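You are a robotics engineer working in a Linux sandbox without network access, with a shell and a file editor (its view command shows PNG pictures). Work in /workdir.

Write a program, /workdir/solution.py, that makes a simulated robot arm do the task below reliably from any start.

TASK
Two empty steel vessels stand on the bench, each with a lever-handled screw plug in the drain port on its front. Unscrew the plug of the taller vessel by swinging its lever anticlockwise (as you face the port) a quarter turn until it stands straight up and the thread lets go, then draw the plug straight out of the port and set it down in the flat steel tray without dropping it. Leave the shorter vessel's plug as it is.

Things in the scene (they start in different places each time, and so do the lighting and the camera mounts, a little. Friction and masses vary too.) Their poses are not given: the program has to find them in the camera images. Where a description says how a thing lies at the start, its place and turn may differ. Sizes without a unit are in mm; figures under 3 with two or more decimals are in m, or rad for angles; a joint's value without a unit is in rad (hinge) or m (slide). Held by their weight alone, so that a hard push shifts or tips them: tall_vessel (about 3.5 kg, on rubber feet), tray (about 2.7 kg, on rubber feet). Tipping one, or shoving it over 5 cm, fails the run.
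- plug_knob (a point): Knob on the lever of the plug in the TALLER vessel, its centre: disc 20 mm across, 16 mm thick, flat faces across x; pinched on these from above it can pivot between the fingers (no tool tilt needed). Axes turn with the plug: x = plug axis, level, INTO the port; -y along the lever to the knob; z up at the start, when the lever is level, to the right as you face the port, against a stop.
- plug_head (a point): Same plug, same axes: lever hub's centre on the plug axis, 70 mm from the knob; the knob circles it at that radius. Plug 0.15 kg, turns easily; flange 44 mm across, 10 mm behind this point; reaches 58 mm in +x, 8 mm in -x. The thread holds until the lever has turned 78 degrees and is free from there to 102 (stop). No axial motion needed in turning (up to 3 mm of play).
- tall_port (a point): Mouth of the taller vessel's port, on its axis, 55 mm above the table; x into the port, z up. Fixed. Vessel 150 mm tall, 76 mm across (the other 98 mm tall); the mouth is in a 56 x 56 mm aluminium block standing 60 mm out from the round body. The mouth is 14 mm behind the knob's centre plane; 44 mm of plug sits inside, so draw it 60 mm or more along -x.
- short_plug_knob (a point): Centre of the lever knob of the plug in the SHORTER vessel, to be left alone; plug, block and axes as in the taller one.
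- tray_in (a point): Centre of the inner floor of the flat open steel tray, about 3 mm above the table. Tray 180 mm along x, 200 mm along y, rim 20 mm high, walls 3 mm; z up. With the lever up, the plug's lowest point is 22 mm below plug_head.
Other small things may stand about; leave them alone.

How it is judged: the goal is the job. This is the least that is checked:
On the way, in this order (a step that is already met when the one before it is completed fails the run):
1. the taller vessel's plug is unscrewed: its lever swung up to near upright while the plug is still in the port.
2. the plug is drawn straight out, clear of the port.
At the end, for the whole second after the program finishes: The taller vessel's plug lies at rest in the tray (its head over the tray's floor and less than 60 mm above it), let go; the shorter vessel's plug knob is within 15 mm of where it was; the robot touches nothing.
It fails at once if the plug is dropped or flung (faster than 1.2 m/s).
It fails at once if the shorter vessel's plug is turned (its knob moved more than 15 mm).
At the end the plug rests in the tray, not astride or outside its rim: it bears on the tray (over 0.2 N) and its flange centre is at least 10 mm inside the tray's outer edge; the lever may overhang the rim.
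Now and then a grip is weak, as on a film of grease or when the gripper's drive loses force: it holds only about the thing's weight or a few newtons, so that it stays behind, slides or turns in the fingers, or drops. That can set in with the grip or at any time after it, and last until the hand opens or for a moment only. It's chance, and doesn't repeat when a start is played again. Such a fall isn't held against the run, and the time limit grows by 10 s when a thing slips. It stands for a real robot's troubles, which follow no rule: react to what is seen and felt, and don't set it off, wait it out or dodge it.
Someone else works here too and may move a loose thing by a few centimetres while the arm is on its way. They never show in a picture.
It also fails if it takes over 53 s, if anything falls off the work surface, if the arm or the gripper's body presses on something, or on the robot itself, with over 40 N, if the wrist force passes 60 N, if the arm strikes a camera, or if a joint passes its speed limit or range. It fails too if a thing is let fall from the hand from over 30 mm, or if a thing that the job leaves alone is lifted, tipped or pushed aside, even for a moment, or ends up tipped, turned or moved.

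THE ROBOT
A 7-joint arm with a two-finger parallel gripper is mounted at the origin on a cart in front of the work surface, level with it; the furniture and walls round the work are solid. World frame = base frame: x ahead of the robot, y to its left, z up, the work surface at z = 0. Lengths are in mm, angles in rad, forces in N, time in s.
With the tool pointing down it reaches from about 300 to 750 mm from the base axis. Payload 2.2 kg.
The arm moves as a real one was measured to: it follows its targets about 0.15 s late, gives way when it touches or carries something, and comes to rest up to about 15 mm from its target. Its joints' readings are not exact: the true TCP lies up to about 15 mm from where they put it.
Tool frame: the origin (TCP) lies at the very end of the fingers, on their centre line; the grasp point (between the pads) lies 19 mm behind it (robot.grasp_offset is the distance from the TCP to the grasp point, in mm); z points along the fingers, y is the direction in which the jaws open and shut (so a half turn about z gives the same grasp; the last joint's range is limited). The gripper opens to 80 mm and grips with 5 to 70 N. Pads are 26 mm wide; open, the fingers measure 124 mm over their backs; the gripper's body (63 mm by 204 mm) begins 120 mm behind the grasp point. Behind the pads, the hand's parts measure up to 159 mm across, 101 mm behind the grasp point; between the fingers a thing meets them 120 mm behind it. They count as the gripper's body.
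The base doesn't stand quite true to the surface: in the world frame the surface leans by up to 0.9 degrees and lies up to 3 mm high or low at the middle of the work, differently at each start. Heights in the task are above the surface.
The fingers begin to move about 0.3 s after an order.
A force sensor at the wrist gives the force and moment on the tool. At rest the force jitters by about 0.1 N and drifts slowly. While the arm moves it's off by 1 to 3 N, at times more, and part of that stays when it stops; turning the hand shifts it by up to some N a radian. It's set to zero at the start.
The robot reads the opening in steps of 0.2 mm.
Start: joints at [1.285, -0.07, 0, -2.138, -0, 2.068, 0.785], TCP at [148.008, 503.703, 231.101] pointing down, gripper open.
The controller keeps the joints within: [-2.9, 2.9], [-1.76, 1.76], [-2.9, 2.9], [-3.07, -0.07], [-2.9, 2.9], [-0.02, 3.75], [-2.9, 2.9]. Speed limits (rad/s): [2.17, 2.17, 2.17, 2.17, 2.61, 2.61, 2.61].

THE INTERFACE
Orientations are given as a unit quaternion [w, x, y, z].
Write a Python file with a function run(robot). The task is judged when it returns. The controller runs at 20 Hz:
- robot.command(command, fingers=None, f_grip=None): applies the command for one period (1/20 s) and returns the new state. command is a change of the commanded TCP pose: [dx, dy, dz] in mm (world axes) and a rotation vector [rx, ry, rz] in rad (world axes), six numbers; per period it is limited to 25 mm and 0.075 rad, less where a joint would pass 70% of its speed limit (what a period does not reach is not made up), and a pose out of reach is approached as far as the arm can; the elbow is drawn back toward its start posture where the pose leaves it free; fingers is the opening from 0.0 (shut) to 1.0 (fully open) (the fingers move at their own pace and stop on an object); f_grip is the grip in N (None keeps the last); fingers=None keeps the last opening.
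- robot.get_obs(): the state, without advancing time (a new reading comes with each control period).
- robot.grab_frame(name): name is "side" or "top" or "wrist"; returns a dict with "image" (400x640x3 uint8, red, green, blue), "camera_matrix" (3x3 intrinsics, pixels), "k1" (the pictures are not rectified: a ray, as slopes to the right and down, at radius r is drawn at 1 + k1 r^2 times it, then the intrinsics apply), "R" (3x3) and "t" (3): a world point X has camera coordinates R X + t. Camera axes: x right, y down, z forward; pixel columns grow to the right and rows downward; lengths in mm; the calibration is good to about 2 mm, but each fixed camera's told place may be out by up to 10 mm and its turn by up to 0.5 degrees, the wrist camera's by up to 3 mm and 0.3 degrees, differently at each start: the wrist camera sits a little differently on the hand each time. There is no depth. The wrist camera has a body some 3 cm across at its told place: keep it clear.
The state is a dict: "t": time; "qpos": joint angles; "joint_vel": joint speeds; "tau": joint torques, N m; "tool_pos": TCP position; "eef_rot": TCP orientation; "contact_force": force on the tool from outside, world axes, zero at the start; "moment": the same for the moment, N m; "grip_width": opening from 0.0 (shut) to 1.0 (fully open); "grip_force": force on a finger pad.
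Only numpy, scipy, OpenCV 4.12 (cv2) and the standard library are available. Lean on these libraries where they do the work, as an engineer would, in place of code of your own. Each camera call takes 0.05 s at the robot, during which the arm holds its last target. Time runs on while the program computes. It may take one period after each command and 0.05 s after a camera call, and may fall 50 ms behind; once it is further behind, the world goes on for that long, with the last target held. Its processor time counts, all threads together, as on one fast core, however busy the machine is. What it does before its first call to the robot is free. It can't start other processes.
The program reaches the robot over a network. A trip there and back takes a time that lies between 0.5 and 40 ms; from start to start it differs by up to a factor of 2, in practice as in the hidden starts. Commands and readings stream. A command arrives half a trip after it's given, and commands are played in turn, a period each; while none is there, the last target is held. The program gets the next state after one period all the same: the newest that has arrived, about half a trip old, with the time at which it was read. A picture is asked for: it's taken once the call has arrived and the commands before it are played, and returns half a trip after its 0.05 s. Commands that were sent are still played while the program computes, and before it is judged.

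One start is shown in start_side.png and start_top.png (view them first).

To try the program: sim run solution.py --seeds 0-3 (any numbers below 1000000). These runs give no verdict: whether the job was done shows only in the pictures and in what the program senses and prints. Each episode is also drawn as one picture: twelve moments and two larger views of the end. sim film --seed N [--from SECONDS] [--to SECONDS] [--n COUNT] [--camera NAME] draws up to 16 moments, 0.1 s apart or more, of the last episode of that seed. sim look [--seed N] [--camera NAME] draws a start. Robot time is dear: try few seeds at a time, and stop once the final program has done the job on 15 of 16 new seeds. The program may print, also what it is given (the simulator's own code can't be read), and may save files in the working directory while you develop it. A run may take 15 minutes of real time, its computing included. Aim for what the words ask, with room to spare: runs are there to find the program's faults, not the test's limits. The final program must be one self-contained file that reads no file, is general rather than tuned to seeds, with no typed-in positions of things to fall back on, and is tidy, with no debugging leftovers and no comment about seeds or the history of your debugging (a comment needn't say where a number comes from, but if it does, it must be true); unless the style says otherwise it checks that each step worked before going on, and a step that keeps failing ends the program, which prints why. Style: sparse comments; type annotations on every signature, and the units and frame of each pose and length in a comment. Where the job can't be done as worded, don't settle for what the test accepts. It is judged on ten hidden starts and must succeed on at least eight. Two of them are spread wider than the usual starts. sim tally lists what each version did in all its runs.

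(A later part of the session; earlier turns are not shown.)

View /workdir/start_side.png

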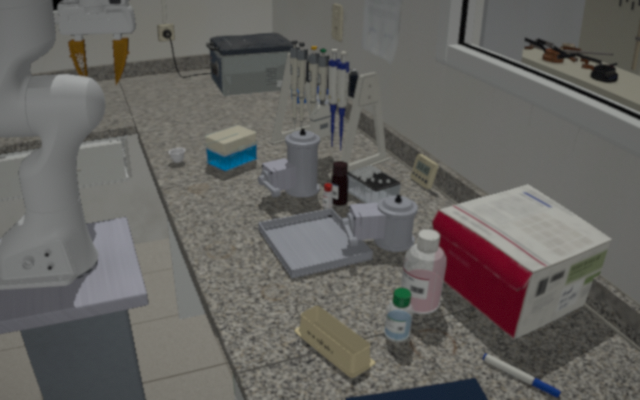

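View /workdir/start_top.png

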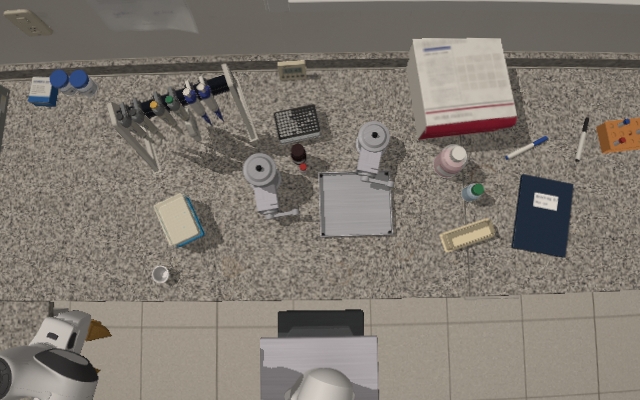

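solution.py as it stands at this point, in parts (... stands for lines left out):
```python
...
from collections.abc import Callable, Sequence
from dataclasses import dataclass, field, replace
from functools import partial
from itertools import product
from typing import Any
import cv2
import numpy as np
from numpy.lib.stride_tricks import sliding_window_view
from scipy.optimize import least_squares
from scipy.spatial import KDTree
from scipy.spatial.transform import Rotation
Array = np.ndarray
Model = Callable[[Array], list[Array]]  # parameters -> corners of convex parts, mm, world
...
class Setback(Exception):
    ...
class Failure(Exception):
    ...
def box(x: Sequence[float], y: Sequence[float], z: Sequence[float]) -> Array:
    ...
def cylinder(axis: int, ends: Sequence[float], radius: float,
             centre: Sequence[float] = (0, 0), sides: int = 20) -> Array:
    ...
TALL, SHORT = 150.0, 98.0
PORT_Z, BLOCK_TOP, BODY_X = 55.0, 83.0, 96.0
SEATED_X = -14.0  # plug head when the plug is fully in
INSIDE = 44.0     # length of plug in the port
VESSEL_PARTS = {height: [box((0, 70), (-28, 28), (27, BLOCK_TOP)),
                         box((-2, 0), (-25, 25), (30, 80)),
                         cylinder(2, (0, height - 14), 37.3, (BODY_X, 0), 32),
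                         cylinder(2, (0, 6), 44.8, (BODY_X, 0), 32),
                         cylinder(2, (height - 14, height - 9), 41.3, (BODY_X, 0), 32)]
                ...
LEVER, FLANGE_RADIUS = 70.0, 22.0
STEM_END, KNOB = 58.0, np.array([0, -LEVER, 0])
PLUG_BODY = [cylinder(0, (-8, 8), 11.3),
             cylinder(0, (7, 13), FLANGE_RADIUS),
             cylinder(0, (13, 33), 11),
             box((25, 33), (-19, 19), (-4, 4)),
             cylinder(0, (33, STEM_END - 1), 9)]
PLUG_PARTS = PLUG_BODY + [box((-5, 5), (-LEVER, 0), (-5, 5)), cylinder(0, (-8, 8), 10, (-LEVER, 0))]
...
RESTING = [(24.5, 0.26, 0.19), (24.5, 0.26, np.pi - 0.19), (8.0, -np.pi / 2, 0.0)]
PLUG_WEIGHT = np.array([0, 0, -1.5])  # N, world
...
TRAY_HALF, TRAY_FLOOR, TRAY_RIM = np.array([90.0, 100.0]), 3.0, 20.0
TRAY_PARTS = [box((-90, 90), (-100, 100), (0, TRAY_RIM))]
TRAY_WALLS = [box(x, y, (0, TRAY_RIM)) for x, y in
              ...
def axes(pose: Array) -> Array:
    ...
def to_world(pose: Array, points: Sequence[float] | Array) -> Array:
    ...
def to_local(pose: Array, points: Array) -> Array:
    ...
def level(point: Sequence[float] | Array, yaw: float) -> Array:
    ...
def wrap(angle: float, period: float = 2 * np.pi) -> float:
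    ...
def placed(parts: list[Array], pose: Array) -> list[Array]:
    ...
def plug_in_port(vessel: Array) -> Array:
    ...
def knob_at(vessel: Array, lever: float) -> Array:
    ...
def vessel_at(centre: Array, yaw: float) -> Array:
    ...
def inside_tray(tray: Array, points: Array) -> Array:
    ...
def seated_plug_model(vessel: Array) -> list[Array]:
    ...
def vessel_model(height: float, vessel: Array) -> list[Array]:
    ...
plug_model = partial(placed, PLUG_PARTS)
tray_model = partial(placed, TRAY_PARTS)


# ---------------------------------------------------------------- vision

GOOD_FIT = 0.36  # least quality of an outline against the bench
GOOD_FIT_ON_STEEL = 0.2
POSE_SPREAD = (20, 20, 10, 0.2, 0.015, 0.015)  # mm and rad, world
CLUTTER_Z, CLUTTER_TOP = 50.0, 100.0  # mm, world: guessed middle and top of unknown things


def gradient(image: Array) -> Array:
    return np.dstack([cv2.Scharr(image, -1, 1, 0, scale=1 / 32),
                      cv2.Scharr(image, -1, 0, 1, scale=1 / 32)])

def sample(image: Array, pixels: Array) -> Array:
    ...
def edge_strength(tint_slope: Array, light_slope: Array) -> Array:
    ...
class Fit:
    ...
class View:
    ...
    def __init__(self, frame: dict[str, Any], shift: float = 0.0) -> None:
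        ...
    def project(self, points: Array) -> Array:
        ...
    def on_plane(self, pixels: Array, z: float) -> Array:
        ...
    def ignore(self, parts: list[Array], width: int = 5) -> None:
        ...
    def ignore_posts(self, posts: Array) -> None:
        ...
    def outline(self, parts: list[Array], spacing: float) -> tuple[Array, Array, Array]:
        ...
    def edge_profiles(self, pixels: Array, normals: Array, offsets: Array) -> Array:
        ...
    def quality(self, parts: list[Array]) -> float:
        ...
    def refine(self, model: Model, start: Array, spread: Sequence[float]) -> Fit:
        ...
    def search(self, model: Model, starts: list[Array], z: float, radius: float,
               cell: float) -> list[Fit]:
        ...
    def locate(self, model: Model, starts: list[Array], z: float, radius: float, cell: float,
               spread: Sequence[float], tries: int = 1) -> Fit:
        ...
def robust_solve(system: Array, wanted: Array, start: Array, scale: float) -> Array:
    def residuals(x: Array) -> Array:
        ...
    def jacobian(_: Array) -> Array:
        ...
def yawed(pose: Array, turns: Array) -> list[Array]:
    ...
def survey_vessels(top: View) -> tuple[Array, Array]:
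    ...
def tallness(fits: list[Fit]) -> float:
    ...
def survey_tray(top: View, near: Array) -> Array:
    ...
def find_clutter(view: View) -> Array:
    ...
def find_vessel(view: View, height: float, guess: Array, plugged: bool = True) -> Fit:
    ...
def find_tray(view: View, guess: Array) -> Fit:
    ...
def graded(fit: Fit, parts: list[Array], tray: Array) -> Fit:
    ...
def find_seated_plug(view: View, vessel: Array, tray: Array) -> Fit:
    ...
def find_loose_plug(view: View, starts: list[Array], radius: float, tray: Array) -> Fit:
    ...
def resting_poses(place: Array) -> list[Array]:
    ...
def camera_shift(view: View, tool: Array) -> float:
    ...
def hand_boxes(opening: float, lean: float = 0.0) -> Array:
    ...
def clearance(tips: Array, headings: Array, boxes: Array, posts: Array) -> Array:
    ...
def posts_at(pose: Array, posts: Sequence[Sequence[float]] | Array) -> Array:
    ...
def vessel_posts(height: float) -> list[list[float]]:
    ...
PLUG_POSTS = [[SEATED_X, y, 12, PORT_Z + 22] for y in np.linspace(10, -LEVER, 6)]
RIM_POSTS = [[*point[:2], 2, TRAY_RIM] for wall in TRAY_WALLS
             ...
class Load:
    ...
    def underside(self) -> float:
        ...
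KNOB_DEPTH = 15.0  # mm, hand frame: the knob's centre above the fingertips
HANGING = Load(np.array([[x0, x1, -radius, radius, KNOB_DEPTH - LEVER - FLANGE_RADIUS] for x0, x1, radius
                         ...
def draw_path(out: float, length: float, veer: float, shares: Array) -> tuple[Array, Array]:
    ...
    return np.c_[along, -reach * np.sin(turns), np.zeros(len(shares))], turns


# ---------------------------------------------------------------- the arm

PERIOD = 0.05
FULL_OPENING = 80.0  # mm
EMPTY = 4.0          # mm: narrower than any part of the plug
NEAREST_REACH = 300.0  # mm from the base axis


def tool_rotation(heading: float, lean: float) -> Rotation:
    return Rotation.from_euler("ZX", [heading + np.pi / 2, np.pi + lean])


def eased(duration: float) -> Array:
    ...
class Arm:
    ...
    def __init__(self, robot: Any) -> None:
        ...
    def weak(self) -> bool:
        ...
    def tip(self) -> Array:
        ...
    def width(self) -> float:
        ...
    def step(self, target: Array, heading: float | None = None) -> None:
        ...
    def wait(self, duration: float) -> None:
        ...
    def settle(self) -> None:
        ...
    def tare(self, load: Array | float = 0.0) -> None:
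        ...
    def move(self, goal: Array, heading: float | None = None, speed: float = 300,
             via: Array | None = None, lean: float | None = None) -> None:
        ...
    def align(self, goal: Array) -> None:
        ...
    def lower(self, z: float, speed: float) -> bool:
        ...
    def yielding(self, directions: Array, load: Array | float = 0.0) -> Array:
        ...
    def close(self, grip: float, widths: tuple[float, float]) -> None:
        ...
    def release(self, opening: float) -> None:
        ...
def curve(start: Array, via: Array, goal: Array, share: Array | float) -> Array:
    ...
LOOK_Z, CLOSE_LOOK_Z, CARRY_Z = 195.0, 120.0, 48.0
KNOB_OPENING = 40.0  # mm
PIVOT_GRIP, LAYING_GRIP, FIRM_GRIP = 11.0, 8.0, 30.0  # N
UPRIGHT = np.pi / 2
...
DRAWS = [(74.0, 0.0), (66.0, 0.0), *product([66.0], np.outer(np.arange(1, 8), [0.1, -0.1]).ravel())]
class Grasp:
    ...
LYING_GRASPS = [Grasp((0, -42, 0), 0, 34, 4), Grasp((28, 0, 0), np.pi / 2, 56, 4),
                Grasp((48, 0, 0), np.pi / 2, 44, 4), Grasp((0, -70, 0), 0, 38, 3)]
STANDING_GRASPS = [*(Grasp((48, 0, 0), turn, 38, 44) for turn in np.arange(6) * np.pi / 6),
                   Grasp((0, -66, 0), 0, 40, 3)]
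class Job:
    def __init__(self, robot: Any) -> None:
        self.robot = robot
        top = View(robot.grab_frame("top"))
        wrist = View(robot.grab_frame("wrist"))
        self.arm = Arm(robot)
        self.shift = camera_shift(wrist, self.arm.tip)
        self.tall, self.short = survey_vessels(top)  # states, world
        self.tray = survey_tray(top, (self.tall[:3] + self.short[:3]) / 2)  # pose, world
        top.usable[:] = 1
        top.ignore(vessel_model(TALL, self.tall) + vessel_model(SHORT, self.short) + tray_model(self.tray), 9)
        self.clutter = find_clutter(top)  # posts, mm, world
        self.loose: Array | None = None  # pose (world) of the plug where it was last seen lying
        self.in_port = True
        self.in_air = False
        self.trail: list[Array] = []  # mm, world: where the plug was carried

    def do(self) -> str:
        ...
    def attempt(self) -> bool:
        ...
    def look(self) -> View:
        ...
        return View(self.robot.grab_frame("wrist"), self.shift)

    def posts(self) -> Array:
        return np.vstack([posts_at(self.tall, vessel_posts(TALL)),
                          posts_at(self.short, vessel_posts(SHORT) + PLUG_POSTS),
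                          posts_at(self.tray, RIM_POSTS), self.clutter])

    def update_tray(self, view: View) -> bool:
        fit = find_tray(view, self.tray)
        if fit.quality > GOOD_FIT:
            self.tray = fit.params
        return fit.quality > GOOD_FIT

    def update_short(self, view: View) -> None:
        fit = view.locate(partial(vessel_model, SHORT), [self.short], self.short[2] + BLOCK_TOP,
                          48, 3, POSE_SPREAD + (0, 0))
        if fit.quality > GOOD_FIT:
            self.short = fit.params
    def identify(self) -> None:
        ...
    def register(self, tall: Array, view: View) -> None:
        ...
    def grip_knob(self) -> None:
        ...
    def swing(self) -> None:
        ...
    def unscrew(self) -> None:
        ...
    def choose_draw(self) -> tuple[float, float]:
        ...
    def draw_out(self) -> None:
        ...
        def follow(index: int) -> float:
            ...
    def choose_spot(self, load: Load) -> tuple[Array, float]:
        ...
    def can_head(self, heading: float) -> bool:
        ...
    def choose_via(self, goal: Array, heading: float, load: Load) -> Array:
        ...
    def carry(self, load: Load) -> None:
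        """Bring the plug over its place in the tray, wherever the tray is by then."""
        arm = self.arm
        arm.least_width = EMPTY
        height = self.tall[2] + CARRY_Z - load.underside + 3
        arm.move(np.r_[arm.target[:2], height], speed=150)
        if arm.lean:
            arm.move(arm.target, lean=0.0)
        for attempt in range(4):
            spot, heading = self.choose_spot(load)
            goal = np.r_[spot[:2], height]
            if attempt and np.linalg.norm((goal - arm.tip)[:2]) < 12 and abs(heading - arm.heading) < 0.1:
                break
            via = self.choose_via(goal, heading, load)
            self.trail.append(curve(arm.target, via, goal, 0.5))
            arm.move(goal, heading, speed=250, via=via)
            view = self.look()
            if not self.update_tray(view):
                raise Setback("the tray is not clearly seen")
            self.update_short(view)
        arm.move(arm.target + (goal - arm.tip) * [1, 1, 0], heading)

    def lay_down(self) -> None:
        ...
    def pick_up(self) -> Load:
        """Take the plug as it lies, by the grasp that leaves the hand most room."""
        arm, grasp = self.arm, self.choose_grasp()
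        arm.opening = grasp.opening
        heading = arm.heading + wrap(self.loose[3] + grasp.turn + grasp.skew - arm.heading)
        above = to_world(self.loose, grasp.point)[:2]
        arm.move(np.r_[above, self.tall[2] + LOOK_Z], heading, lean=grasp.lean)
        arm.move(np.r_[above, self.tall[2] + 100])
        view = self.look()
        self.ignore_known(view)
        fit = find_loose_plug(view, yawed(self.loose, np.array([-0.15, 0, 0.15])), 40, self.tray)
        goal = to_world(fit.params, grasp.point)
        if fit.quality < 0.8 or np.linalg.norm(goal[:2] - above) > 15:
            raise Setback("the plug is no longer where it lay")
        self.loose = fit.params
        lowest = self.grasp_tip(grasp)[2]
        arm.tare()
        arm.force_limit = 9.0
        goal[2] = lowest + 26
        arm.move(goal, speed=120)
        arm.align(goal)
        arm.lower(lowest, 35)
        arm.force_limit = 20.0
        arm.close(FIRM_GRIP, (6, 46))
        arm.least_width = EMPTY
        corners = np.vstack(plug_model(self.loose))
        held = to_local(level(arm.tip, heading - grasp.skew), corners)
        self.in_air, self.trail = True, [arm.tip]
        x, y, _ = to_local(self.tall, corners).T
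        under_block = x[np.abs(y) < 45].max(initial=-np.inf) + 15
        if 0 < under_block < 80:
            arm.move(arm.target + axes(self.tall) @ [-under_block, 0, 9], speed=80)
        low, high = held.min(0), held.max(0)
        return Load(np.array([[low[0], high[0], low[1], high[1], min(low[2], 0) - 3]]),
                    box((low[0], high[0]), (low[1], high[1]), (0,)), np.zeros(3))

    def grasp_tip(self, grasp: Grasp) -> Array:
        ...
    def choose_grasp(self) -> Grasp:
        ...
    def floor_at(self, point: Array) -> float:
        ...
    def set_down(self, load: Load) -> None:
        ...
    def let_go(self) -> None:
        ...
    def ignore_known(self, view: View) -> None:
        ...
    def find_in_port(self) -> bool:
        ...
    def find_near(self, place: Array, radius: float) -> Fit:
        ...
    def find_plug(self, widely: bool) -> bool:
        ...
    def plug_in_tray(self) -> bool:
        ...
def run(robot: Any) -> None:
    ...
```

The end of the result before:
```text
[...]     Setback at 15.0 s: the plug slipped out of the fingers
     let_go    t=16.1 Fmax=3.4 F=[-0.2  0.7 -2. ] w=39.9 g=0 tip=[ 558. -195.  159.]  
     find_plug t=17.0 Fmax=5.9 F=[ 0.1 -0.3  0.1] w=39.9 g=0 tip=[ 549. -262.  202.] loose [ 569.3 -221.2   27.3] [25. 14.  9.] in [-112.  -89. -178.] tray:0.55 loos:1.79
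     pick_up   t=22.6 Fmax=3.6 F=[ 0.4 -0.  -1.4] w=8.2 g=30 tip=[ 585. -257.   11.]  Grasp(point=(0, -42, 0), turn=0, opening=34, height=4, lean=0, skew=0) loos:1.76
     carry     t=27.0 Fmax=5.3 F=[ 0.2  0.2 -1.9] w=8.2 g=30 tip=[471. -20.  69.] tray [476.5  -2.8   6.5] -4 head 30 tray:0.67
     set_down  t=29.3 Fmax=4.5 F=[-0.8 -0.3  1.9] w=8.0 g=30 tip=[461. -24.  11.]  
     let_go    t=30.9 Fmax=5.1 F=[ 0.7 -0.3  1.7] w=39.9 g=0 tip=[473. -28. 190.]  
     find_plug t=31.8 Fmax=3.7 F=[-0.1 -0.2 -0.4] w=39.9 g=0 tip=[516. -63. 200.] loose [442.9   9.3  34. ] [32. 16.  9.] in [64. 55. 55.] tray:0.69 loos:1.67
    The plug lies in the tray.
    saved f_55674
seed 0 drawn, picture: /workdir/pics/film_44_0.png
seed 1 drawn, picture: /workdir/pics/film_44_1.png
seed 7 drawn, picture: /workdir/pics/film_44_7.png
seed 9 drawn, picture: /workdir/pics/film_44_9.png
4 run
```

```bash
cd /workdir; python3 - <<'E'
s=open('solution.py').read()
def rep(a,b,n=1):
    global s
    assert s.count(a)==n,(s.count(a),a)
    s=s.replace(a,b)
rep('''    def update_tray(self, view: View) -> bool:
        fit = find_tray(view, self.tray)
        if fit.quality > GOOD_FIT:
            self.tray = fit.params
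        return fit.quality > GOOD_FIT
''','''    def update_tray(self, view: View, least: float = SURE_FIT) -> bool:
        fit = find_tray(view, self.tray)
        if fit.quality > least:
            self.tray = fit.params
        return fit.quality > least
''')
rep("if not self.update_tray(view):","if not self.update_tray(view, GOOD_FIT):")
rep("GOOD_FIT_ON_STEEL = 0.2\n","GOOD_FIT_ON_STEEL = 0.2\nSURE_FIT = 0.47  # for a thing that may be mostly out of the picture\n")
rep('''EMPTY = 4.0          # mm: narrower than any part of the plug
''','''EMPTY = 3.0  # mm: narrower than any part of the plug
''')
rep('''        arm.close(FIRM_GRIP, (6, 46))
        arm.least_width = EMPTY
''','''        arm.close(FIRM_GRIP, (EMPTY + 1, 46))
        arm.least_width = EMPTY
        arm.wait(0.35)
        if arm.weak:
            raise Setback("the grip on the plug is weak")
''')
rep("        top.usable[:] = 1\n","        top.usable[:] = 1  # orange things count as clutter here\n")
open('solution.py','w').write(s)
E
awk 'length>105{print FILENAME": "FNR": "length}' solution.py; wc -l solution.py; sed -n '395,720p' solution.py
```

```bash
cd /workdir; sed -n '720,1100p' solution.py
```

```text
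solution.py: 262: 108
solution.py: 383: 108
solution.py: 724: 110
solution.py: 891: 109
solution.py: 969: 106
solution.py: 1046: 106
solution.py: 1124: 106
solution.py: 1166: 110
1173 solution.py
    model = partial(vessel_model, height) if plugged else partial(placed, VESSEL_PARTS[height])
    fits = [Fit(0, guess)]
    for radius in (70, 20):  # mm; the second pass sees the lid with the right parallax
        centre = to_world(fits[-1].params, [BODY_X, 0, 0])
        starts = [np.r_[vessel_at(np.r_[centre[:2], guess[2]], guess[3] + turn)[:6], guess[6:]]
                  for turn in np.arange(-0.4, 0.41, 0.08)]
        fits.append(view.locate(model, starts, guess[2] + BLOCK_TOP, radius, 3, POSE_SPREAD + (0, 0)))
    return max(fits)


def find_tray(view: View, guess: Array) -> Fit:
    """Fit the tray, which may stand some cm from the guessed pose (world)."""
    starts = yawed(level(guess[:3], guess[3]), np.arange(-0.3, 0.31, 0.075))
    return view.locate(tray_model, starts, guess[2] + TRAY_RIM, 80, 4, (20, 20, 5, 0.2, 0.01, 0.01), 2)


def graded(fit: Fit, parts: list[Array], tray: Array) -> Fit:
    """A plug's fit with its quality as a multiple of the least that will do, which is less
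    where its parts (mm, world) are over the tray."""
    on_steel = np.mean(inside_tray(tray, np.vstack(parts)) > 0)
    return Fit(fit.quality / np.interp(on_steel, (0, 1), (GOOD_FIT, GOOD_FIT_ON_STEEL)), fit.params)


def find_seated_plug(view: View, vessel: Array, tray: Array) -> Fit:
    """Graded fit of the lever's angle and the plug's draw in a vessel of known pose (world)."""
    starts = [plug_in_port(np.r_[vessel[:6], lever, out]) for out in (2, 12, 22, 32, 42)
              for lever in (np.arange(-0.6, 3.8, 0.2) if out > 15 else np.arange(0, 1.85, 0.15))]
    fits = []
    for rough in view.search(plug_model, starts, vessel[2] + PORT_Z, 6, 2)[:4]:
        out = SEATED_X - to_local(vessel, rough.params[:3])[0]
        start = np.r_[vessel[:6], vessel[5] - rough.params[5], out]
        fits.append(view.refine(seated_plug_model, start, (1, 1, 1, 0.02, 0.05, 0, 0.2, 5)))
    best = max(fits)
    return graded(best, seated_plug_model(best.params), tray)


def find_loose_plug(view: View, starts: list[Array], radius: float, tray: Array) -> Fit:
    """Graded fit of the plug within radius (mm) of the starts (poses, world)."""
    fits = [view.refine(plug_model, rough.params, (10, 10, 4, 0.2, 0.15, 0.15))
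            for rough in view.search(plug_model, starts, starts[0][2] - 5, radius, 2.5)[:6]]
    return max(graded(fit, plug_model(fit.params), tray) for fit in fits)


def resting_poses(place: Array) -> list[Array]:
    """The ways the plug can rest with its head over a point on a floor (mm, world)."""
    return [np.r_[place + [0, 0, height], yaw, pitch, roll]
            for height, pitch, roll in RESTING for yaw in np.arange(40) * np.pi / 20]


def camera_shift(view: View, tool: Array) -> float:
    """Sideways correction (mm, camera frame) that centres the fingertips on the TCP (mm, world)."""
    count, labels, stats, _ = cv2.connectedComponentsWithStats(view.orange)
    tips = []
    for label in 1 + np.argsort(-stats[1:, cv2.CC_STAT_AREA])[:2]:
        rows, columns = np.nonzero(labels == label)
        tips.append(columns[rows <= rows.min() + 1].mean())
    depth = (view.rotation @ tool + view.offset)[2]
    shift = (np.mean(tips) - view.project(tool)[0]) * depth / view.matrix[0, 0] if count > 2 else 0.0
    return float(shift) if abs(shift) < 5 else 0.0


# ---------------------------------------------------------------- room to move

def hand_boxes(opening: float, lean: float = 0.0) -> Array:
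    """The hand, open by so many mm, as rows [x from, x to, y from, y to, underside] (mm, hand
    frame without the lean)."""
    tip, back = opening / 2 + 10, opening / 2 + 22
    boxes = np.array([[-tip, tip, -12, 12, 0], [-back, back, -15, 15, 30], [-back, back, -18, 18, 75],
                      [-80, 0, -32, 32, 120], [0, 80, -32, 32, 120], [-102, 0, -32, 32, 139],
                      [0, 102, -32, 32, 139], [-5, 37, 30, 86, 164]])
    drop = (boxes[:, :2] * np.sin(lean)).max(1)
    boxes[:, :2] += boxes[:, 4:] * np.sin(lean)
    boxes[:, 4] = boxes[:, 4] * np.cos(lean) - drop
    return boxes


def clearance(tips: Array, headings: Array, boxes: Array, posts: Array) -> Array:
    """Least gap (mm) between boxes (hand frame) and upright posts [x, y, radius, top] (mm,
    world) for each TCP position (mm, world) and heading."""
    posts = posts[np.hypot(*(posts[:, :2] - tips[:, :2].mean(0)).T) < np.ptp(tips, axis=0).max() + 200]
    dx, dy = np.moveaxis(posts[:, :2] - tips[:, None, :2], 2, 0)
    cos, sin = np.cos(headings)[:, None], np.sin(headings)[:, None]
    x, y = cos * dx + sin * dy, cos * dy - sin * dx
    gaps = [np.maximum(np.hypot(x - x.clip(x0, x1), y - y.clip(y0, y1)) - posts[:, 2],
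                       tips[:, 2:] + under - posts[:, 3]).min(1, initial=100)
            for x0, x1, y0, y1, under in boxes]
    return np.min(gaps, axis=0)


def posts_at(pose: Array, posts: Sequence[Sequence[float]] | Array) -> Array:
    """Posts [x, y, radius, top] (mm) from the frame of a pose to the world."""
    posts = np.array(posts, float)
    posts[:, [0, 1, 3]] = to_world(pose, posts[:, [0, 1, 3]])
    return posts


def vessel_posts(height: float) -> list[list[float]]:
    """A vessel of this height without its plug, as posts (mm, vessel frame)."""
    return [[BODY_X, 0, 42, height - 8], [BODY_X, 0, 32, height], [BODY_X, 0, 10, height + 22],
            *([x, y, 12, BLOCK_TOP] for x in (9, 28, 47) for y in (-19, 0, 19))]


# mm, vessel frame and tray frame
PLUG_POSTS = [[SEATED_X, y, 12, PORT_Z + 22] for y in np.linspace(10, -LEVER, 6)]
RIM_POSTS = [[*point[:2], 2, TRAY_RIM] for wall in TRAY_WALLS
             for point in np.linspace(wall.min(0), wall.max(0), 21)]


@dataclass
class Load:
    """How the plug sits in the hand (mm, hand frame)."""
    boxes: Array      # as rows of hand_boxes
    footprint: Array  # points that must come to lie inside the tray, seen from touch-down
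    travel: Array     # the hand's move from touch-down to letting go

    @property
    def underside(self) -> float:
        return self.boxes[:, 4].min()


KNOB_DEPTH = 15.0  # mm, hand frame: the knob's centre above the fingertips
HANGING = Load(np.array([[x0, x1, -radius, radius, KNOB_DEPTH - LEVER - FLANGE_RADIUS] for x0, x1, radius
                         in [(-8, 8, 12), (7, 13, FLANGE_RADIUS), (13, 58, 11)]]),
               box((-32, 58), (24, -106), (0,)),
               np.array([0, -LEVER - FLANGE_RADIUS, -LEVER]))


def draw_path(out: float, length: float, veer: float, shares: Array) -> tuple[Array, Array]:
    """The knob's displacements (mm, vessel frame) and the plug's turns on the way from being
    out to being length (mm) out. A veer swings the head aside as the stem's end leaves the port."""
    pivot, free = STEM_END - 4, INSIDE + 2
    total = free + (length - free + pivot * (1 - np.cos(veer))) / np.cos(veer)
    drawn = out + shares * (total - out)
    turns = veer * np.clip((drawn - max(out, INSIDE / 2)) / (INSIDE / 2), 0, 1)
    reach = pivot + np.maximum(drawn - free, 0)
    along = out + pivot - np.minimum(drawn, free) - reach * np.cos(turns)
    return np.c_[along, -reach * np.sin(turns), np.zeros(len(shares))], turns


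# ---------------------------------------------------------------- the arm

PERIOD = 0.05
FULL_OPENING = 80.0  # mm
EMPTY = 3.0  # mm: narrower than any part of the plug
NEAREST_REACH = 300.0  # mm from the base axis


def tool_rotation(heading: float, lean: float) -> Rotation:
    return Rotation.from_euler("ZX", [heading + np.pi / 2, np.pi + lean])


def eased(duration: float) -> Array:
    """Progress from 0 to 1 at each period of a move that starts and ends smoothly."""
    share = np.linspace(0, 1, int(max(duration, 0.3) / PERIOD) + 1)[1:]
    return share * share * (3 - 2 * share)


class Arm:
    """Moves the downward-pointing hand and watches the force and the grip on every period."""

    def __init__(self, robot: Any) -> None:
        self.robot = robot
        self.state = robot.get_obs()
        self.target = self.tip.copy()  # commanded TCP, mm, world
        self.rotation = Rotation.from_quat(self.state["eef_rot"], scalar_first=True)
        jaws = self.rotation.apply([0, 1, 0])
        self.heading, self.lean = float(np.arctan2(jaws[1], jaws[0])), 0.0
        self.opening, self.grip = FULL_OPENING, 10.0  # mm, N
        self.zero, self.force = np.zeros(3), np.zeros(3)  # N, world
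        self.least_width = -1.0  # mm: a narrower grip has lost the plug
        self.force_limit = 15.0
        self.slack_periods = 0

    @property
    def weak(self) -> bool:
        """Whether the fingers have for a while pressed much less than they were told to."""
        return self.slack_periods >= 6

    @property
    def tip(self) -> Array:
        """The TCP as read (mm, world)."""
        return self.state["tool_pos"]

    @property
    def width(self) -> float:
        """The opening as read (mm)."""
        return self.state["grip_width"] * FULL_OPENING

    def step(self, target: Array, heading: float | None = None) -> None:
        """Command a TCP position (mm, world) for one period."""
        self.heading = self.heading if heading is None else heading
        rotation = tool_rotation(self.heading, self.lean)
        command = np.r_[target - self.target, (rotation * self.rotation.inv()).as_rotvec()]
        self.state = self.robot.command(command, fingers=self.opening / FULL_OPENING, f_grip=self.grip)
        self.target, self.rotation = np.array(target), rotation
        self.force += 0.4 * (self.state["contact_force"] - self.zero - self.force)
        slack = self.least_width > 0 and self.state["grip_force"] < 0.5 * self.grip
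        self.slack_periods = self.slack_periods + 1 if slack else 0
        if self.width < self.least_width:
            raise Setback("the plug slipped out of the fingers")
        if np.linalg.norm(self.force) > self.force_limit:
            self.force_limit = np.inf
            self.step(self.target + (self.tip - self.target).clip(-14, 14))
            raise Setback("the hand met an unexpected force")

    def wait(self, duration: float) -> None:
        for _ in range(round(duration / PERIOD)):
            self.step(self.target)

    def settle(self) -> None:
        self.wait(0.2)
        still = 0
        for _ in range(12):
            before = self.tip
            self.step(self.target)
            still = still + 1 if np.linalg.norm(self.tip - before) < 0.3 else 0
            if still == 2:
                break
        if still == 2 and np.linalg.norm(self.tip - self.target) > 15 and np.linalg.norm(self.force) < 3:
            self.target = self.tip.copy()  # the controller cut a command short

    def tare(self, load: Array | float = 0.0) -> None:
        """Take the present force to be this load (N, world)."""
        self.zero = self.zero + self.force - load
        self.force = np.zeros(3) + load

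    def move(self, goal: Array, heading: float | None = None, speed: float = 300,
             via: Array | None = None, lean: float | None = None) -> None:
        """Go to goal, on a curve drawn toward via if given (mm, world; peak speed in mm/s)."""
        start, first = self.target, self.heading
        turn = 0.0 if heading is None else heading - first
        via = (start + goal) / 2 if via is None else via
        length = 2 * max(np.linalg.norm(via - start), np.linalg.norm(goal - via))
        leans = (self.lean, self.lean if lean is None else lean)
        for share in eased(1.5 * max(length / speed, abs(turn) / 1.2, np.ptp(leans) / 0.6)):
            self.lean = np.interp(share, (0, 1), leans)
            self.step(curve(start, via, goal, share), first + turn * share)

    def align(self, goal: Array) -> None:
        """Come to rest and take out what is left of the error to goal (mm, world)."""
        self.settle()
        for _ in range(2):
            error = goal - self.tip
            if np.abs(error).max() < 2:
                break
            self.move(self.target + error.clip(-20, 20))
            self.settle()

    def lower(self, z: float, speed: float) -> bool:
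        """Go down (mm/s) until something bears the hand, or to height z (mm, world)."""
        rest, borne = self.force[2], False
        while not borne and self.tip[2] > z + 0.1 * speed and self.target[2] > z - 15:
            self.step(self.target - [0, 0, speed * PERIOD])
            borne = self.force[2] - rest > 2.5
        self.step(self.target + [0, 0, 0.15 * speed])  # the target runs ahead of the arm
        return borne

    def yielding(self, directions: Array, load: Array | float = 0.0) -> Array:
        """One period's give (mm, world) along unit directions, to forces other than load (N)."""
        force = directions @ (self.force - load)
        return (0.15 * (force - force.clip(-1, 1))).clip(-1, 1) @ directions

    def close(self, grip: float, widths: tuple[float, float]) -> None:
        """Grip (N) something whose width lies in the given range (mm)."""
        self.tare()
        self.opening, self.grip = 0.0, grip
        self.wait(0.5)
        for _ in range(20):
            before = self.width
            self.step(self.target)
            if abs(self.width - before) < 0.15:
                break
        self.wait(0.1)
        if not widths[0] < self.width < widths[1]:
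            raise Setback(f"the fingers closed to {self.width:.1f} mm, not on the plug")
        self.least_width = max(EMPTY, self.width - 4.5)

    def release(self, opening: float) -> None:
        """Open the fingers (mm)."""
        self.least_width, self.opening = -1.0, opening
        for _ in range(20):
            self.step(self.target)
            if self.width > opening - 4:
                break


def curve(start: Array, via: Array, goal: Array, share: Array | float) -> Array:
    """Point on a quadratic Bezier curve (mm, world)."""
    return (1 - share) ** 2 * start + 2 * share * (1 - share) * via + share ** 2 * goal


# ---------------------------------------------------------------- the job

# mm above the table: the TCP when it looks round, and close up; the plug's underside when carried
LOOK_Z, CLOSE_LOOK_Z, CARRY_Z = 195.0, 120.0, 48.0
KNOB_OPENING = 40.0  # mm
PIVOT_GRIP, LAYING_GRIP, FIRM_GRIP = 11.0, 8.0, 30.0  # N
UPRIGHT = np.pi / 2
# Ways to draw the plug, the best first: length along the port's axis (mm), veer
DRAWS = [(74.0, 0.0), (66.0, 0.0), *product([66.0], np.outer(np.arange(1, 8), [0.1, -0.1]).ravel())]


@dataclass
class Grasp:
    """A way to take the loose plug from above."""
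    point: tuple[float, float, float]  # mm, plug frame
    turn: float                        # heading, from the plug's yaw
    opening: float                     # mm
    height: float                      # mm: the fingertips above the floor
    lean: float = 0.0
    skew: float = 0.0                  # more heading, which the plug follows as the fingers close


LYING_GRASPS = [Grasp((0, -42, 0), 0, 34, 4), Grasp((28, 0, 0), np.pi / 2, 56, 4),
                Grasp((48, 0, 0), np.pi / 2, 44, 4), Grasp((0, -70, 0), 0, 38, 3)]
STANDING_GRASPS = [*(Grasp((48, 0, 0), turn, 38, 44) for turn in np.arange(6) * np.pi / 6),
                   Grasp((0, -66, 0), 0, 40, 3)]


class Job:
    def __init__(self, robot: Any) -> None:
        self.robot = robot
        top = View(robot.grab_frame("top"))
        wrist = View(robot.grab_frame("wrist"))
        self.arm = Arm(robot)
        self.shift = camera_shift(wrist, self.arm.tip)
```

```text
        self.shift = camera_shift(wrist, self.arm.tip)
        self.tall, self.short = survey_vessels(top)  # states, world
        self.tray = survey_tray(top, (self.tall[:3] + self.short[:3]) / 2)  # pose, world
        top.usable[:] = 1  # orange things count as clutter here
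        top.ignore(vessel_model(TALL, self.tall) + vessel_model(SHORT, self.short) + tray_model(self.tray), 9)
        self.clutter = find_clutter(top)  # posts, mm, world
        self.loose: Array | None = None  # pose (world) of the plug where it was last seen lying
        self.in_port = True
        self.in_air = False
        self.trail: list[Array] = []  # mm, world: where the plug was carried

    def do(self) -> str:
        """Work until the plug lies in the tray, and say how it ended."""
        self.identify()
        for _ in range(6):
            delivered = self.attempt()
            self.let_go()
            if not self.find_plug(widely=not delivered):
                if delivered:
                    return "The plug was set down in the tray, but the camera cannot make it out there."
                raise Failure("the plug was not found")
            if self.plug_in_tray():
                return "The plug lies in the tray."
        raise Failure("the plug is still not in the tray after six attempts")

    def attempt(self) -> bool:
        """Take the plug from where it is to the tray; False after a setback."""
        try:
            if self.in_port:
                self.grip_knob()
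                self.unscrew()
                self.draw_out()
                self.carry(HANGING)
                self.lay_down()
            else:
                load = self.pick_up()
                self.carry(load)
                self.set_down(load)
        except Setback as setback:
            print(f"Setback at {self.arm.state['t']:.1f} s: {setback}")
            return False
        return True

    def look(self) -> View:
        self.arm.settle()
        return View(self.robot.grab_frame("wrist"), self.shift)

    def posts(self) -> Array:
        return np.vstack([posts_at(self.tall, vessel_posts(TALL)),
                          posts_at(self.short, vessel_posts(SHORT) + PLUG_POSTS),
                          posts_at(self.tray, RIM_POSTS), self.clutter])

    def update_tray(self, view: View, least: float = SURE_FIT) -> bool:
        fit = find_tray(view, self.tray)
        if fit.quality > least:
            self.tray = fit.params
        return fit.quality > least

    def update_short(self, view: View) -> None:
        fit = view.locate(partial(vessel_model, SHORT), [self.short], self.short[2] + BLOCK_TOP,
                          48, 3, POSE_SPREAD + (0, 0))
        if fit.quality > GOOD_FIT:
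            self.short = fit.params

    def identify(self) -> None:
        """Check from close by that the vessel taken for the taller one is so."""
        for _ in range(2):
            self.arm.opening = KNOB_OPENING
            self.arm.move(to_world(self.tall, [-40, -LEVER, LOOK_Z]), self.tall[3], speed=420)
            view = self.look()
            tall, short = (find_vessel(view, height, self.tall) for height in (TALL, SHORT))
            if max(tall, short).quality < GOOD_FIT:
                raise Failure("the wrist camera does not find the vessel")
            if tall > short:
                self.register(tall.params, view)
                return
            self.tall, self.short = self.short, short.params
        raise Failure("neither vessel looks like the taller one")

    def register(self, tall: Array, view: View) -> None:
        """Bring the top camera's findings in line with the wrist camera's tall vessel (world),
        and take the wrist camera's sharper outline of any clutter in front of the port."""
        offset = np.r_[np.clip(tall[:2] - self.tall[:2], -25, 25), tall[2]]
        self.tall = tall
        self.tray[:3] += offset
        self.short[:3] += offset
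        self.clutter[:, :2] += offset[:2]
        view.ignore(vessel_model(TALL, tall), 9)
        close = find_clutter(view)
        close = close[KDTree(self.clutter[:, :2]).query(close[:, :2])[0] < 30]
        lane = to_world(tall, [-70, 0, 0])[:2]
        self.clutter = np.vstack([self.clutter[np.hypot(*(self.clutter[:, :2] - lane).T) > 100],
                                  close[np.hypot(*(close[:, :2] - lane).T) < 100]])

    def grip_knob(self) -> None:
        """Come down round the knob, looking again on the way in case the vessel was moved."""
        arm = self.arm
        arm.opening = KNOB_OPENING
        for _ in range(3):
            knob = knob_at(self.tall, self.tall[6])
            arm.move(np.r_[knob[:2], max(self.tall[2] + CLOSE_LOOK_Z, knob[2] + 30)], self.tall[3])
            fit = find_vessel(self.look(), TALL, self.tall)
            if fit.quality < GOOD_FIT:
                raise Setback("the vessel is not clearly seen")
            self.tall = fit.params
            if np.linalg.norm((knob_at(self.tall, self.tall[6]) - knob)[:2]) < 10:
                break
        goal = knob_at(self.tall, self.tall[6]) - [0, 0, KNOB_DEPTH]
        goal[2] = max(goal[2], self.tall[2] + 4)
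        if clearance(goal[None], self.tall[3:4], hand_boxes(KNOB_OPENING)[2:],
                     posts_at(self.tall, vessel_posts(TALL)))[0] < 2:
            raise Failure("the hand cannot reach the knob without striking the vessel")
        arm.tare()
        arm.force_limit = 7.0
        arm.move(goal, self.tall[3], speed=130)
        arm.align(goal)
        fit = self.look().refine(partial(vessel_model, TALL), self.tall, POSE_SPREAD + (0, 0))
        if fit.quality < GOOD_FIT or np.linalg.norm((fit.params - self.tall)[:2]) > 8:
            raise Setback("the vessel is no longer where it was")
        arm.force_limit = 11.0
        arm.close(PIVOT_GRIP, (11.5, 19))

    def swing(self) -> None:
        """Carry the knob round to upright, giving way across its path."""
        arm, vessel = self.arm, self.tall
        first, frame = vessel[6], axes(vessel)
        read_offset = arm.tip - knob_at(vessel, first)
        offset = arm.target - knob_at(vessel, first)
        sense = np.sign(UPRIGHT - first)
        plan = first + (UPRIGHT - first) * eased(0.4 + 1.5 * abs(UPRIGHT - first))
        for angle in np.r_[plan, UPRIGHT + sense * np.arange(0, 0.3, 0.012)]:
            _, y, z = to_local(vessel, arm.tip - read_offset) - [0, 0, PORT_Z]
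            reached = np.pi / 2 + np.arctan2(y, z)
            if sense * (UPRIGHT - reached) < 0.03:
                break
            radial = frame @ [0, -np.cos(reached), np.sin(reached)]
            offset = offset + arm.yielding(np.array([frame[:, 0], radial]))
            arm.step(knob_at(vessel, angle) + offset)
            if arm.weak:
                raise Setback("the grip on the knob is weak")
        self.tall[6] = reached

    def unscrew(self) -> None:
        for _ in range(3):
            self.swing()
            view = self.look()
            model = partial(vessel_model, TALL)
            fit = max(view.refine(model, np.r_[self.tall[:6], self.tall[6] + turn, self.tall[7]],
                                  POSE_SPREAD + (0.2, 3)) for turn in (-0.2, 0, 0.15))
            if fit.quality < GOOD_FIT:
                raise Setback("the lever is not clearly seen")
            self.tall[6] = fit.params[6]
            if abs(self.tall[6] - UPRIGHT) < np.radians(7):
                return
        raise Setback("the lever does not come upright")

    def choose_draw(self) -> tuple[float, float]:
        """The first of DRAWS that keeps the plug off the clutter, or else the roomiest."""
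        knob = knob_at(self.tall, UPRIGHT) - [0, 0, KNOB_DEPTH]
        rooms = []
        for length, veer in DRAWS:
            moves, turns = draw_path(self.tall[7], length, veer, np.linspace(0.2, 1, 16))
            tips = knob + moves @ axes(self.tall).T
            gaps = clearance(tips, self.tall[3] + turns, HANGING.boxes, self.clutter)
            rooms.append(np.minimum(gaps - 2, 0).mean() - 0.5 * abs(veer))
        return DRAWS[np.argmax(rooms)]

    def draw_out(self) -> None:
        arm, frame = self.arm, axes(level(self.tall[:3], self.tall[3]))
        length, veer = self.choose_draw()
        if veer:
            print(f"Something stands before the port: veering {np.degrees(veer):.0f} degrees on the way out")
        out, start, first, heading = self.tall[7], arm.target, arm.tip, arm.heading
        moves, turns = draw_path(out, length, veer, eased(0.4 + (length - out) / 50 + 3 * abs(veer)))
        arm.grip = FIRM_GRIP
        self.trail = [first + frame @ moves[-1]]
        give = np.zeros(3)

        def follow(index: int) -> float:
            """One period at a point of the path; returns how far the plug is out (mm)."""
            give[:] += arm.yielding(frame.T[1:], PLUG_WEIGHT)
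            arm.step(start + frame @ moves[index] + give, heading + turns[index])
            drawn = out + (first - arm.tip) @ frame[:, 0]
            self.in_air = drawn > INSIDE
            return drawn

        for reached in range(len(moves)):
            drawn = follow(reached)
            if arm.force @ frame[:, 0] > 7 or (arm.weak and drawn < INSIDE / 2):
                # Half out, the plug would fall when let go, so it goes back in.
                for index in range(reached, max(reached - 5, -1) if drawn > INSIDE + 4 else -1, -1):
                    follow(index)
                break
        arm.settle()
        if out + (first - arm.tip) @ frame[:, 0] < INSIDE + 4:
            raise Setback("the grip on the knob is weak" if arm.weak else "the plug does not come out")
        self.in_port = False
        arm.force_limit = 15.0

    def choose_spot(self, load: Load) -> tuple[Array, float]:
        """TCP position (mm, world) and heading at touch-down with the most room all round."""
        square = self.arm.heading + wrap(self.tray[3] - self.arm.heading, np.pi / 2)
        shifts = box(np.arange(-40, 41, 10), np.arange(-40, 41, 10), (0,))
        middle = (load.footprint.min(0) + load.footprint.max(0)) / 2
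        posts, boxes = self.posts(), hand_boxes(KNOB_OPENING)
        best = (-np.inf, self.tray[:3], square)
        for heading in square + np.array([0, -0.3, 0.3, -0.6, 0.6, -np.pi / 2, np.pi / 2]):
            if not self.can_head(heading):
                continue
            frame, headings = axes(level([0, 0, 0], heading)), np.full(len(shifts), heading)
            tips = to_world(self.tray, shifts) - frame @ middle
            tips[:, 2] = self.tray[2] + TRAY_FLOOR - load.underside
            room = np.min([inside_tray(self.tray, tips[:, None] + load.footprint @ frame.T).min(1),
                           clearance(tips, headings, np.vstack([boxes, load.boxes]), posts),
                           clearance(tips + frame @ load.travel, headings, boxes, posts)], axis=0)
            score = (np.minimum(room, 35) - 0.03 * np.linalg.norm(shifts, axis=1)
                     - 5 * abs(heading - self.arm.heading))
            if score.max() > best[0]:
                best = (score.max(), tips[score.argmax()], heading)
        return best[1:]

    def can_head(self, heading: float) -> bool:
        """Whether the last joint has the range for this heading here."""
        return -2.6 < heading - np.arctan2(self.arm.tip[1], self.arm.tip[0]) < 1.5

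    def choose_via(self, goal: Array, heading: float, load: Load) -> Array:
        """The point (mm, world) toward which the way to goal bends to keep clear of things."""
        start = self.arm.target
        bends = box(np.arange(-180, 181, 60), np.arange(-180, 181, 60), (0,))
        shares = np.linspace(0, 1, 14)
        ways = curve(start, ((start + goal) / 2 + bends)[:, None], goal, shares[:, None])
        headings = np.tile(self.arm.heading + shares * (heading - self.arm.heading), len(bends))
        gaps = clearance(ways.reshape(-1, 3), headings, np.vstack([hand_boxes(20), load.boxes]),
                         self.posts()).reshape(len(bends), -1)
        gaps = np.minimum(gaps, np.hypot(ways[..., 0], ways[..., 1]) - NEAREST_REACH)
        cost = (np.maximum(28 - gaps, 0) ** 2).sum(1) + 0.5 * np.linalg.norm(bends, axis=1)
        return (start + goal) / 2 + bends[cost.argmin()]

    def carry(self, load: Load) -> None:
        """Bring the plug over its place in the tray, wherever the tray is by then."""
        arm = self.arm
        arm.least_width = EMPTY
        height = self.tall[2] + CARRY_Z - load.underside + 3
        arm.move(np.r_[arm.target[:2], height], speed=150)
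        if arm.lean:
            arm.move(arm.target, lean=0.0)
        for attempt in range(4):
            spot, heading = self.choose_spot(load)
            goal = np.r_[spot[:2], height]
            if attempt and np.linalg.norm((goal - arm.tip)[:2]) < 12 and abs(heading - arm.heading) < 0.1:
                break
            via = self.choose_via(goal, heading, load)
            self.trail.append(curve(arm.target, via, goal, 0.5))
            arm.move(goal, heading, speed=250, via=via)
            view = self.look()
            if not self.update_tray(view, GOOD_FIT):
                raise Setback("the tray is not clearly seen")
            self.update_short(view)
        arm.move(arm.target + (goal - arm.tip) * [1, 1, 0], heading)

    def lay_down(self) -> None:
        """Stand the plug on its flange, then roll it over until the lever is level."""
        arm, floor = self.arm, self.tray[2] + TRAY_FLOOR
        expected = floor - HANGING.underside
        arm.move(np.r_[arm.target[:2], expected + 24], speed=120)
        arm.settle()
        arm.tare(PLUG_WEIGHT)
        if not arm.lower(expected - 12, 25):
            raise Setback("the plug did not meet the tray's floor")
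        self.in_air = False
        arm.grip = LAYING_GRIP
        arm.wait(0.3)
        start, drop = arm.target, min(LEVER + 4, arm.tip[2] - floor - 5)
        across = axes(level([0, 0, 0], arm.heading))[:, 1]
        lift = 0.0
        for angle in eased(2.4) * np.pi / 2:
            lift += 0.2 * max(arm.force[2] - 4, 0)
            rolled = LEVER * np.sin(angle) + FLANGE_RADIUS * angle
            arm.step(start - rolled * across + [0, 0, lift - drop * (1 - np.cos(angle))])
        arm.settle()
        if arm.tip[2] > floor + 12:
            arm.lower(floor + 8, 25)
        self.trail.append(arm.tip + LEVER * across)

    def pick_up(self) -> Load:
        """Take the plug as it lies, by the grasp that leaves the hand most room."""
        arm, grasp = self.arm, self.choose_grasp()
        arm.opening = grasp.opening
        heading = arm.heading + wrap(self.loose[3] + grasp.turn + grasp.skew - arm.heading)
        above = to_world(self.loose, grasp.point)[:2]
        arm.move(np.r_[above, self.tall[2] + LOOK_Z], heading, lean=grasp.lean)
        arm.move(np.r_[above, self.tall[2] + 100])
        view = self.look()
        self.ignore_known(view)
        fit = find_loose_plug(view, yawed(self.loose, np.array([-0.15, 0, 0.15])), 40, self.tray)
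        goal = to_world(fit.params, grasp.point)
        if fit.quality < 0.8 or np.linalg.norm(goal[:2] - above) > 15:
            raise Setback("the plug is no longer where it lay")
        self.loose = fit.params
        lowest = self.grasp_tip(grasp)[2]
        arm.tare()
        arm.force_limit = 9.0
        goal[2] = lowest + 26
        arm.move(goal, speed=120)
        arm.align(goal)
        arm.lower(lowest, 35)
        arm.force_limit = 20.0
        arm.close(FIRM_GRIP, (EMPTY + 1, 46))
        arm.least_width = EMPTY
        arm.wait(0.35)
        if arm.weak:
            raise Setback("the grip on the plug is weak")
        corners = np.vstack(plug_model(self.loose))
        held = to_local(level(arm.tip, heading - grasp.skew), corners)
        self.in_air, self.trail = True, [arm.tip]
        x, y, _ = to_local(self.tall, corners).T
        under_block = x[np.abs(y) < 45].max(initial=-np.inf) + 15
        if 0 < under_block < 80:
            arm.move(arm.target + axes(self.tall) @ [-under_block, 0, 9], speed=80)
        low, high = held.min(0), held.max(0)
        return Load(np.array([[low[0], high[0], low[1], high[1], min(low[2], 0) - 3]]),
                    box((low[0], high[0]), (low[1], high[1]), (0,)), np.zeros(3))

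    def grasp_tip(self, grasp: Grasp) -> Array:
        """Where the TCP must be (mm, world) for a grasp of the loose plug."""
        point = to_world(self.loose, grasp.point)
        return np.r_[point[:2], self.floor_at(point) + grasp.height + abs(grasp.lean) * grasp.opening / 2]

    def choose_grasp(self) -> Grasp:
        """The plainest grasp that leaves the hand room."""
        standing = axes(self.loose)[2, 0] > 0.7
        vessels = np.vstack([posts_at(self.tall, vessel_posts(TALL)),
                             posts_at(self.short, vessel_posts(SHORT) + PLUG_POSTS)])
        others = np.vstack([posts_at(self.tray, RIM_POSTS), self.clutter])
        others = others[np.hypot(*(others[:, :2] - self.loose[:2]).T) < 200]
        best, top_score = None, -np.inf
        for (rank, plain), flip, lean, skew in product(
                enumerate(STANDING_GRASPS if standing else LYING_GRASPS), (0, np.pi),
                (0, -0.25, 0.25), (0, -0.35, 0.35)):
            grasp = replace(plain, turn=plain.turn + flip, lean=lean, skew=skew,
                            opening=plain.opening + 15 * abs(skew))
            swing = wrap(self.loose[3] + grasp.turn + skew - self.arm.heading)
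            room = partial(clearance, self.grasp_tip(grasp)[None], np.array([self.arm.heading + swing]),
                           hand_boxes(grasp.opening, lean))
            gap = room(vessels)[0]
            score = (min(gap, 16) + min(room(others)[0], 8) - 1.5 * abs(swing) - 12 * abs(lean)
                     - 12 * abs(skew) - (2 * rank if plain.height < 10 else 0))
            if gap > 1 and score > top_score and self.can_head(self.arm.heading + swing):
                best, top_score = grasp, score
        if best is None:
            raise Failure("there is no room for the hand where the plug lies")
        return best

    def floor_at(self, point: Array) -> float:
        """Height (mm, world) of the table or the tray's floor below a point (mm, world)."""
        if inside_tray(self.tray, point) > -20:
            return self.tray[2] + TRAY_FLOOR
        return (self.tray[2] + self.tall[2]) / 2

    def set_down(self, load: Load) -> None:
        arm, floor = self.arm, self.tray[2] + TRAY_FLOOR
        arm.move(np.r_[arm.target[:2], floor - load.underside + 18], speed=120)
        arm.settle()
        if not arm.lower(floor - 8, 25):
            raise Setback("the plug did not meet the tray's floor")
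        self.in_air = False
        self.trail.append(to_world(level(arm.tip, arm.heading), load.footprint.mean(0)))

    def let_go(self) -> None:
        """Open the hand, having first put down whatever it still holds, and rise clear."""
        arm = self.arm
        arm.least_width, arm.force_limit = -1.0, np.inf
        if self.in_air:
            self.trail.append(arm.tip)
        if np.linalg.norm(arm.force) > 5:
            arm.move(arm.target + 0.7 * (arm.tip - arm.target))
        if self.in_air and arm.width > EMPTY:
            arm.settle()
            arm.lower(self.floor_at(arm.tip) + 4, 30)
        self.in_air = False
        arm.release(max(KNOB_OPENING, arm.opening, min(arm.width + 15, FULL_OPENING)))
```

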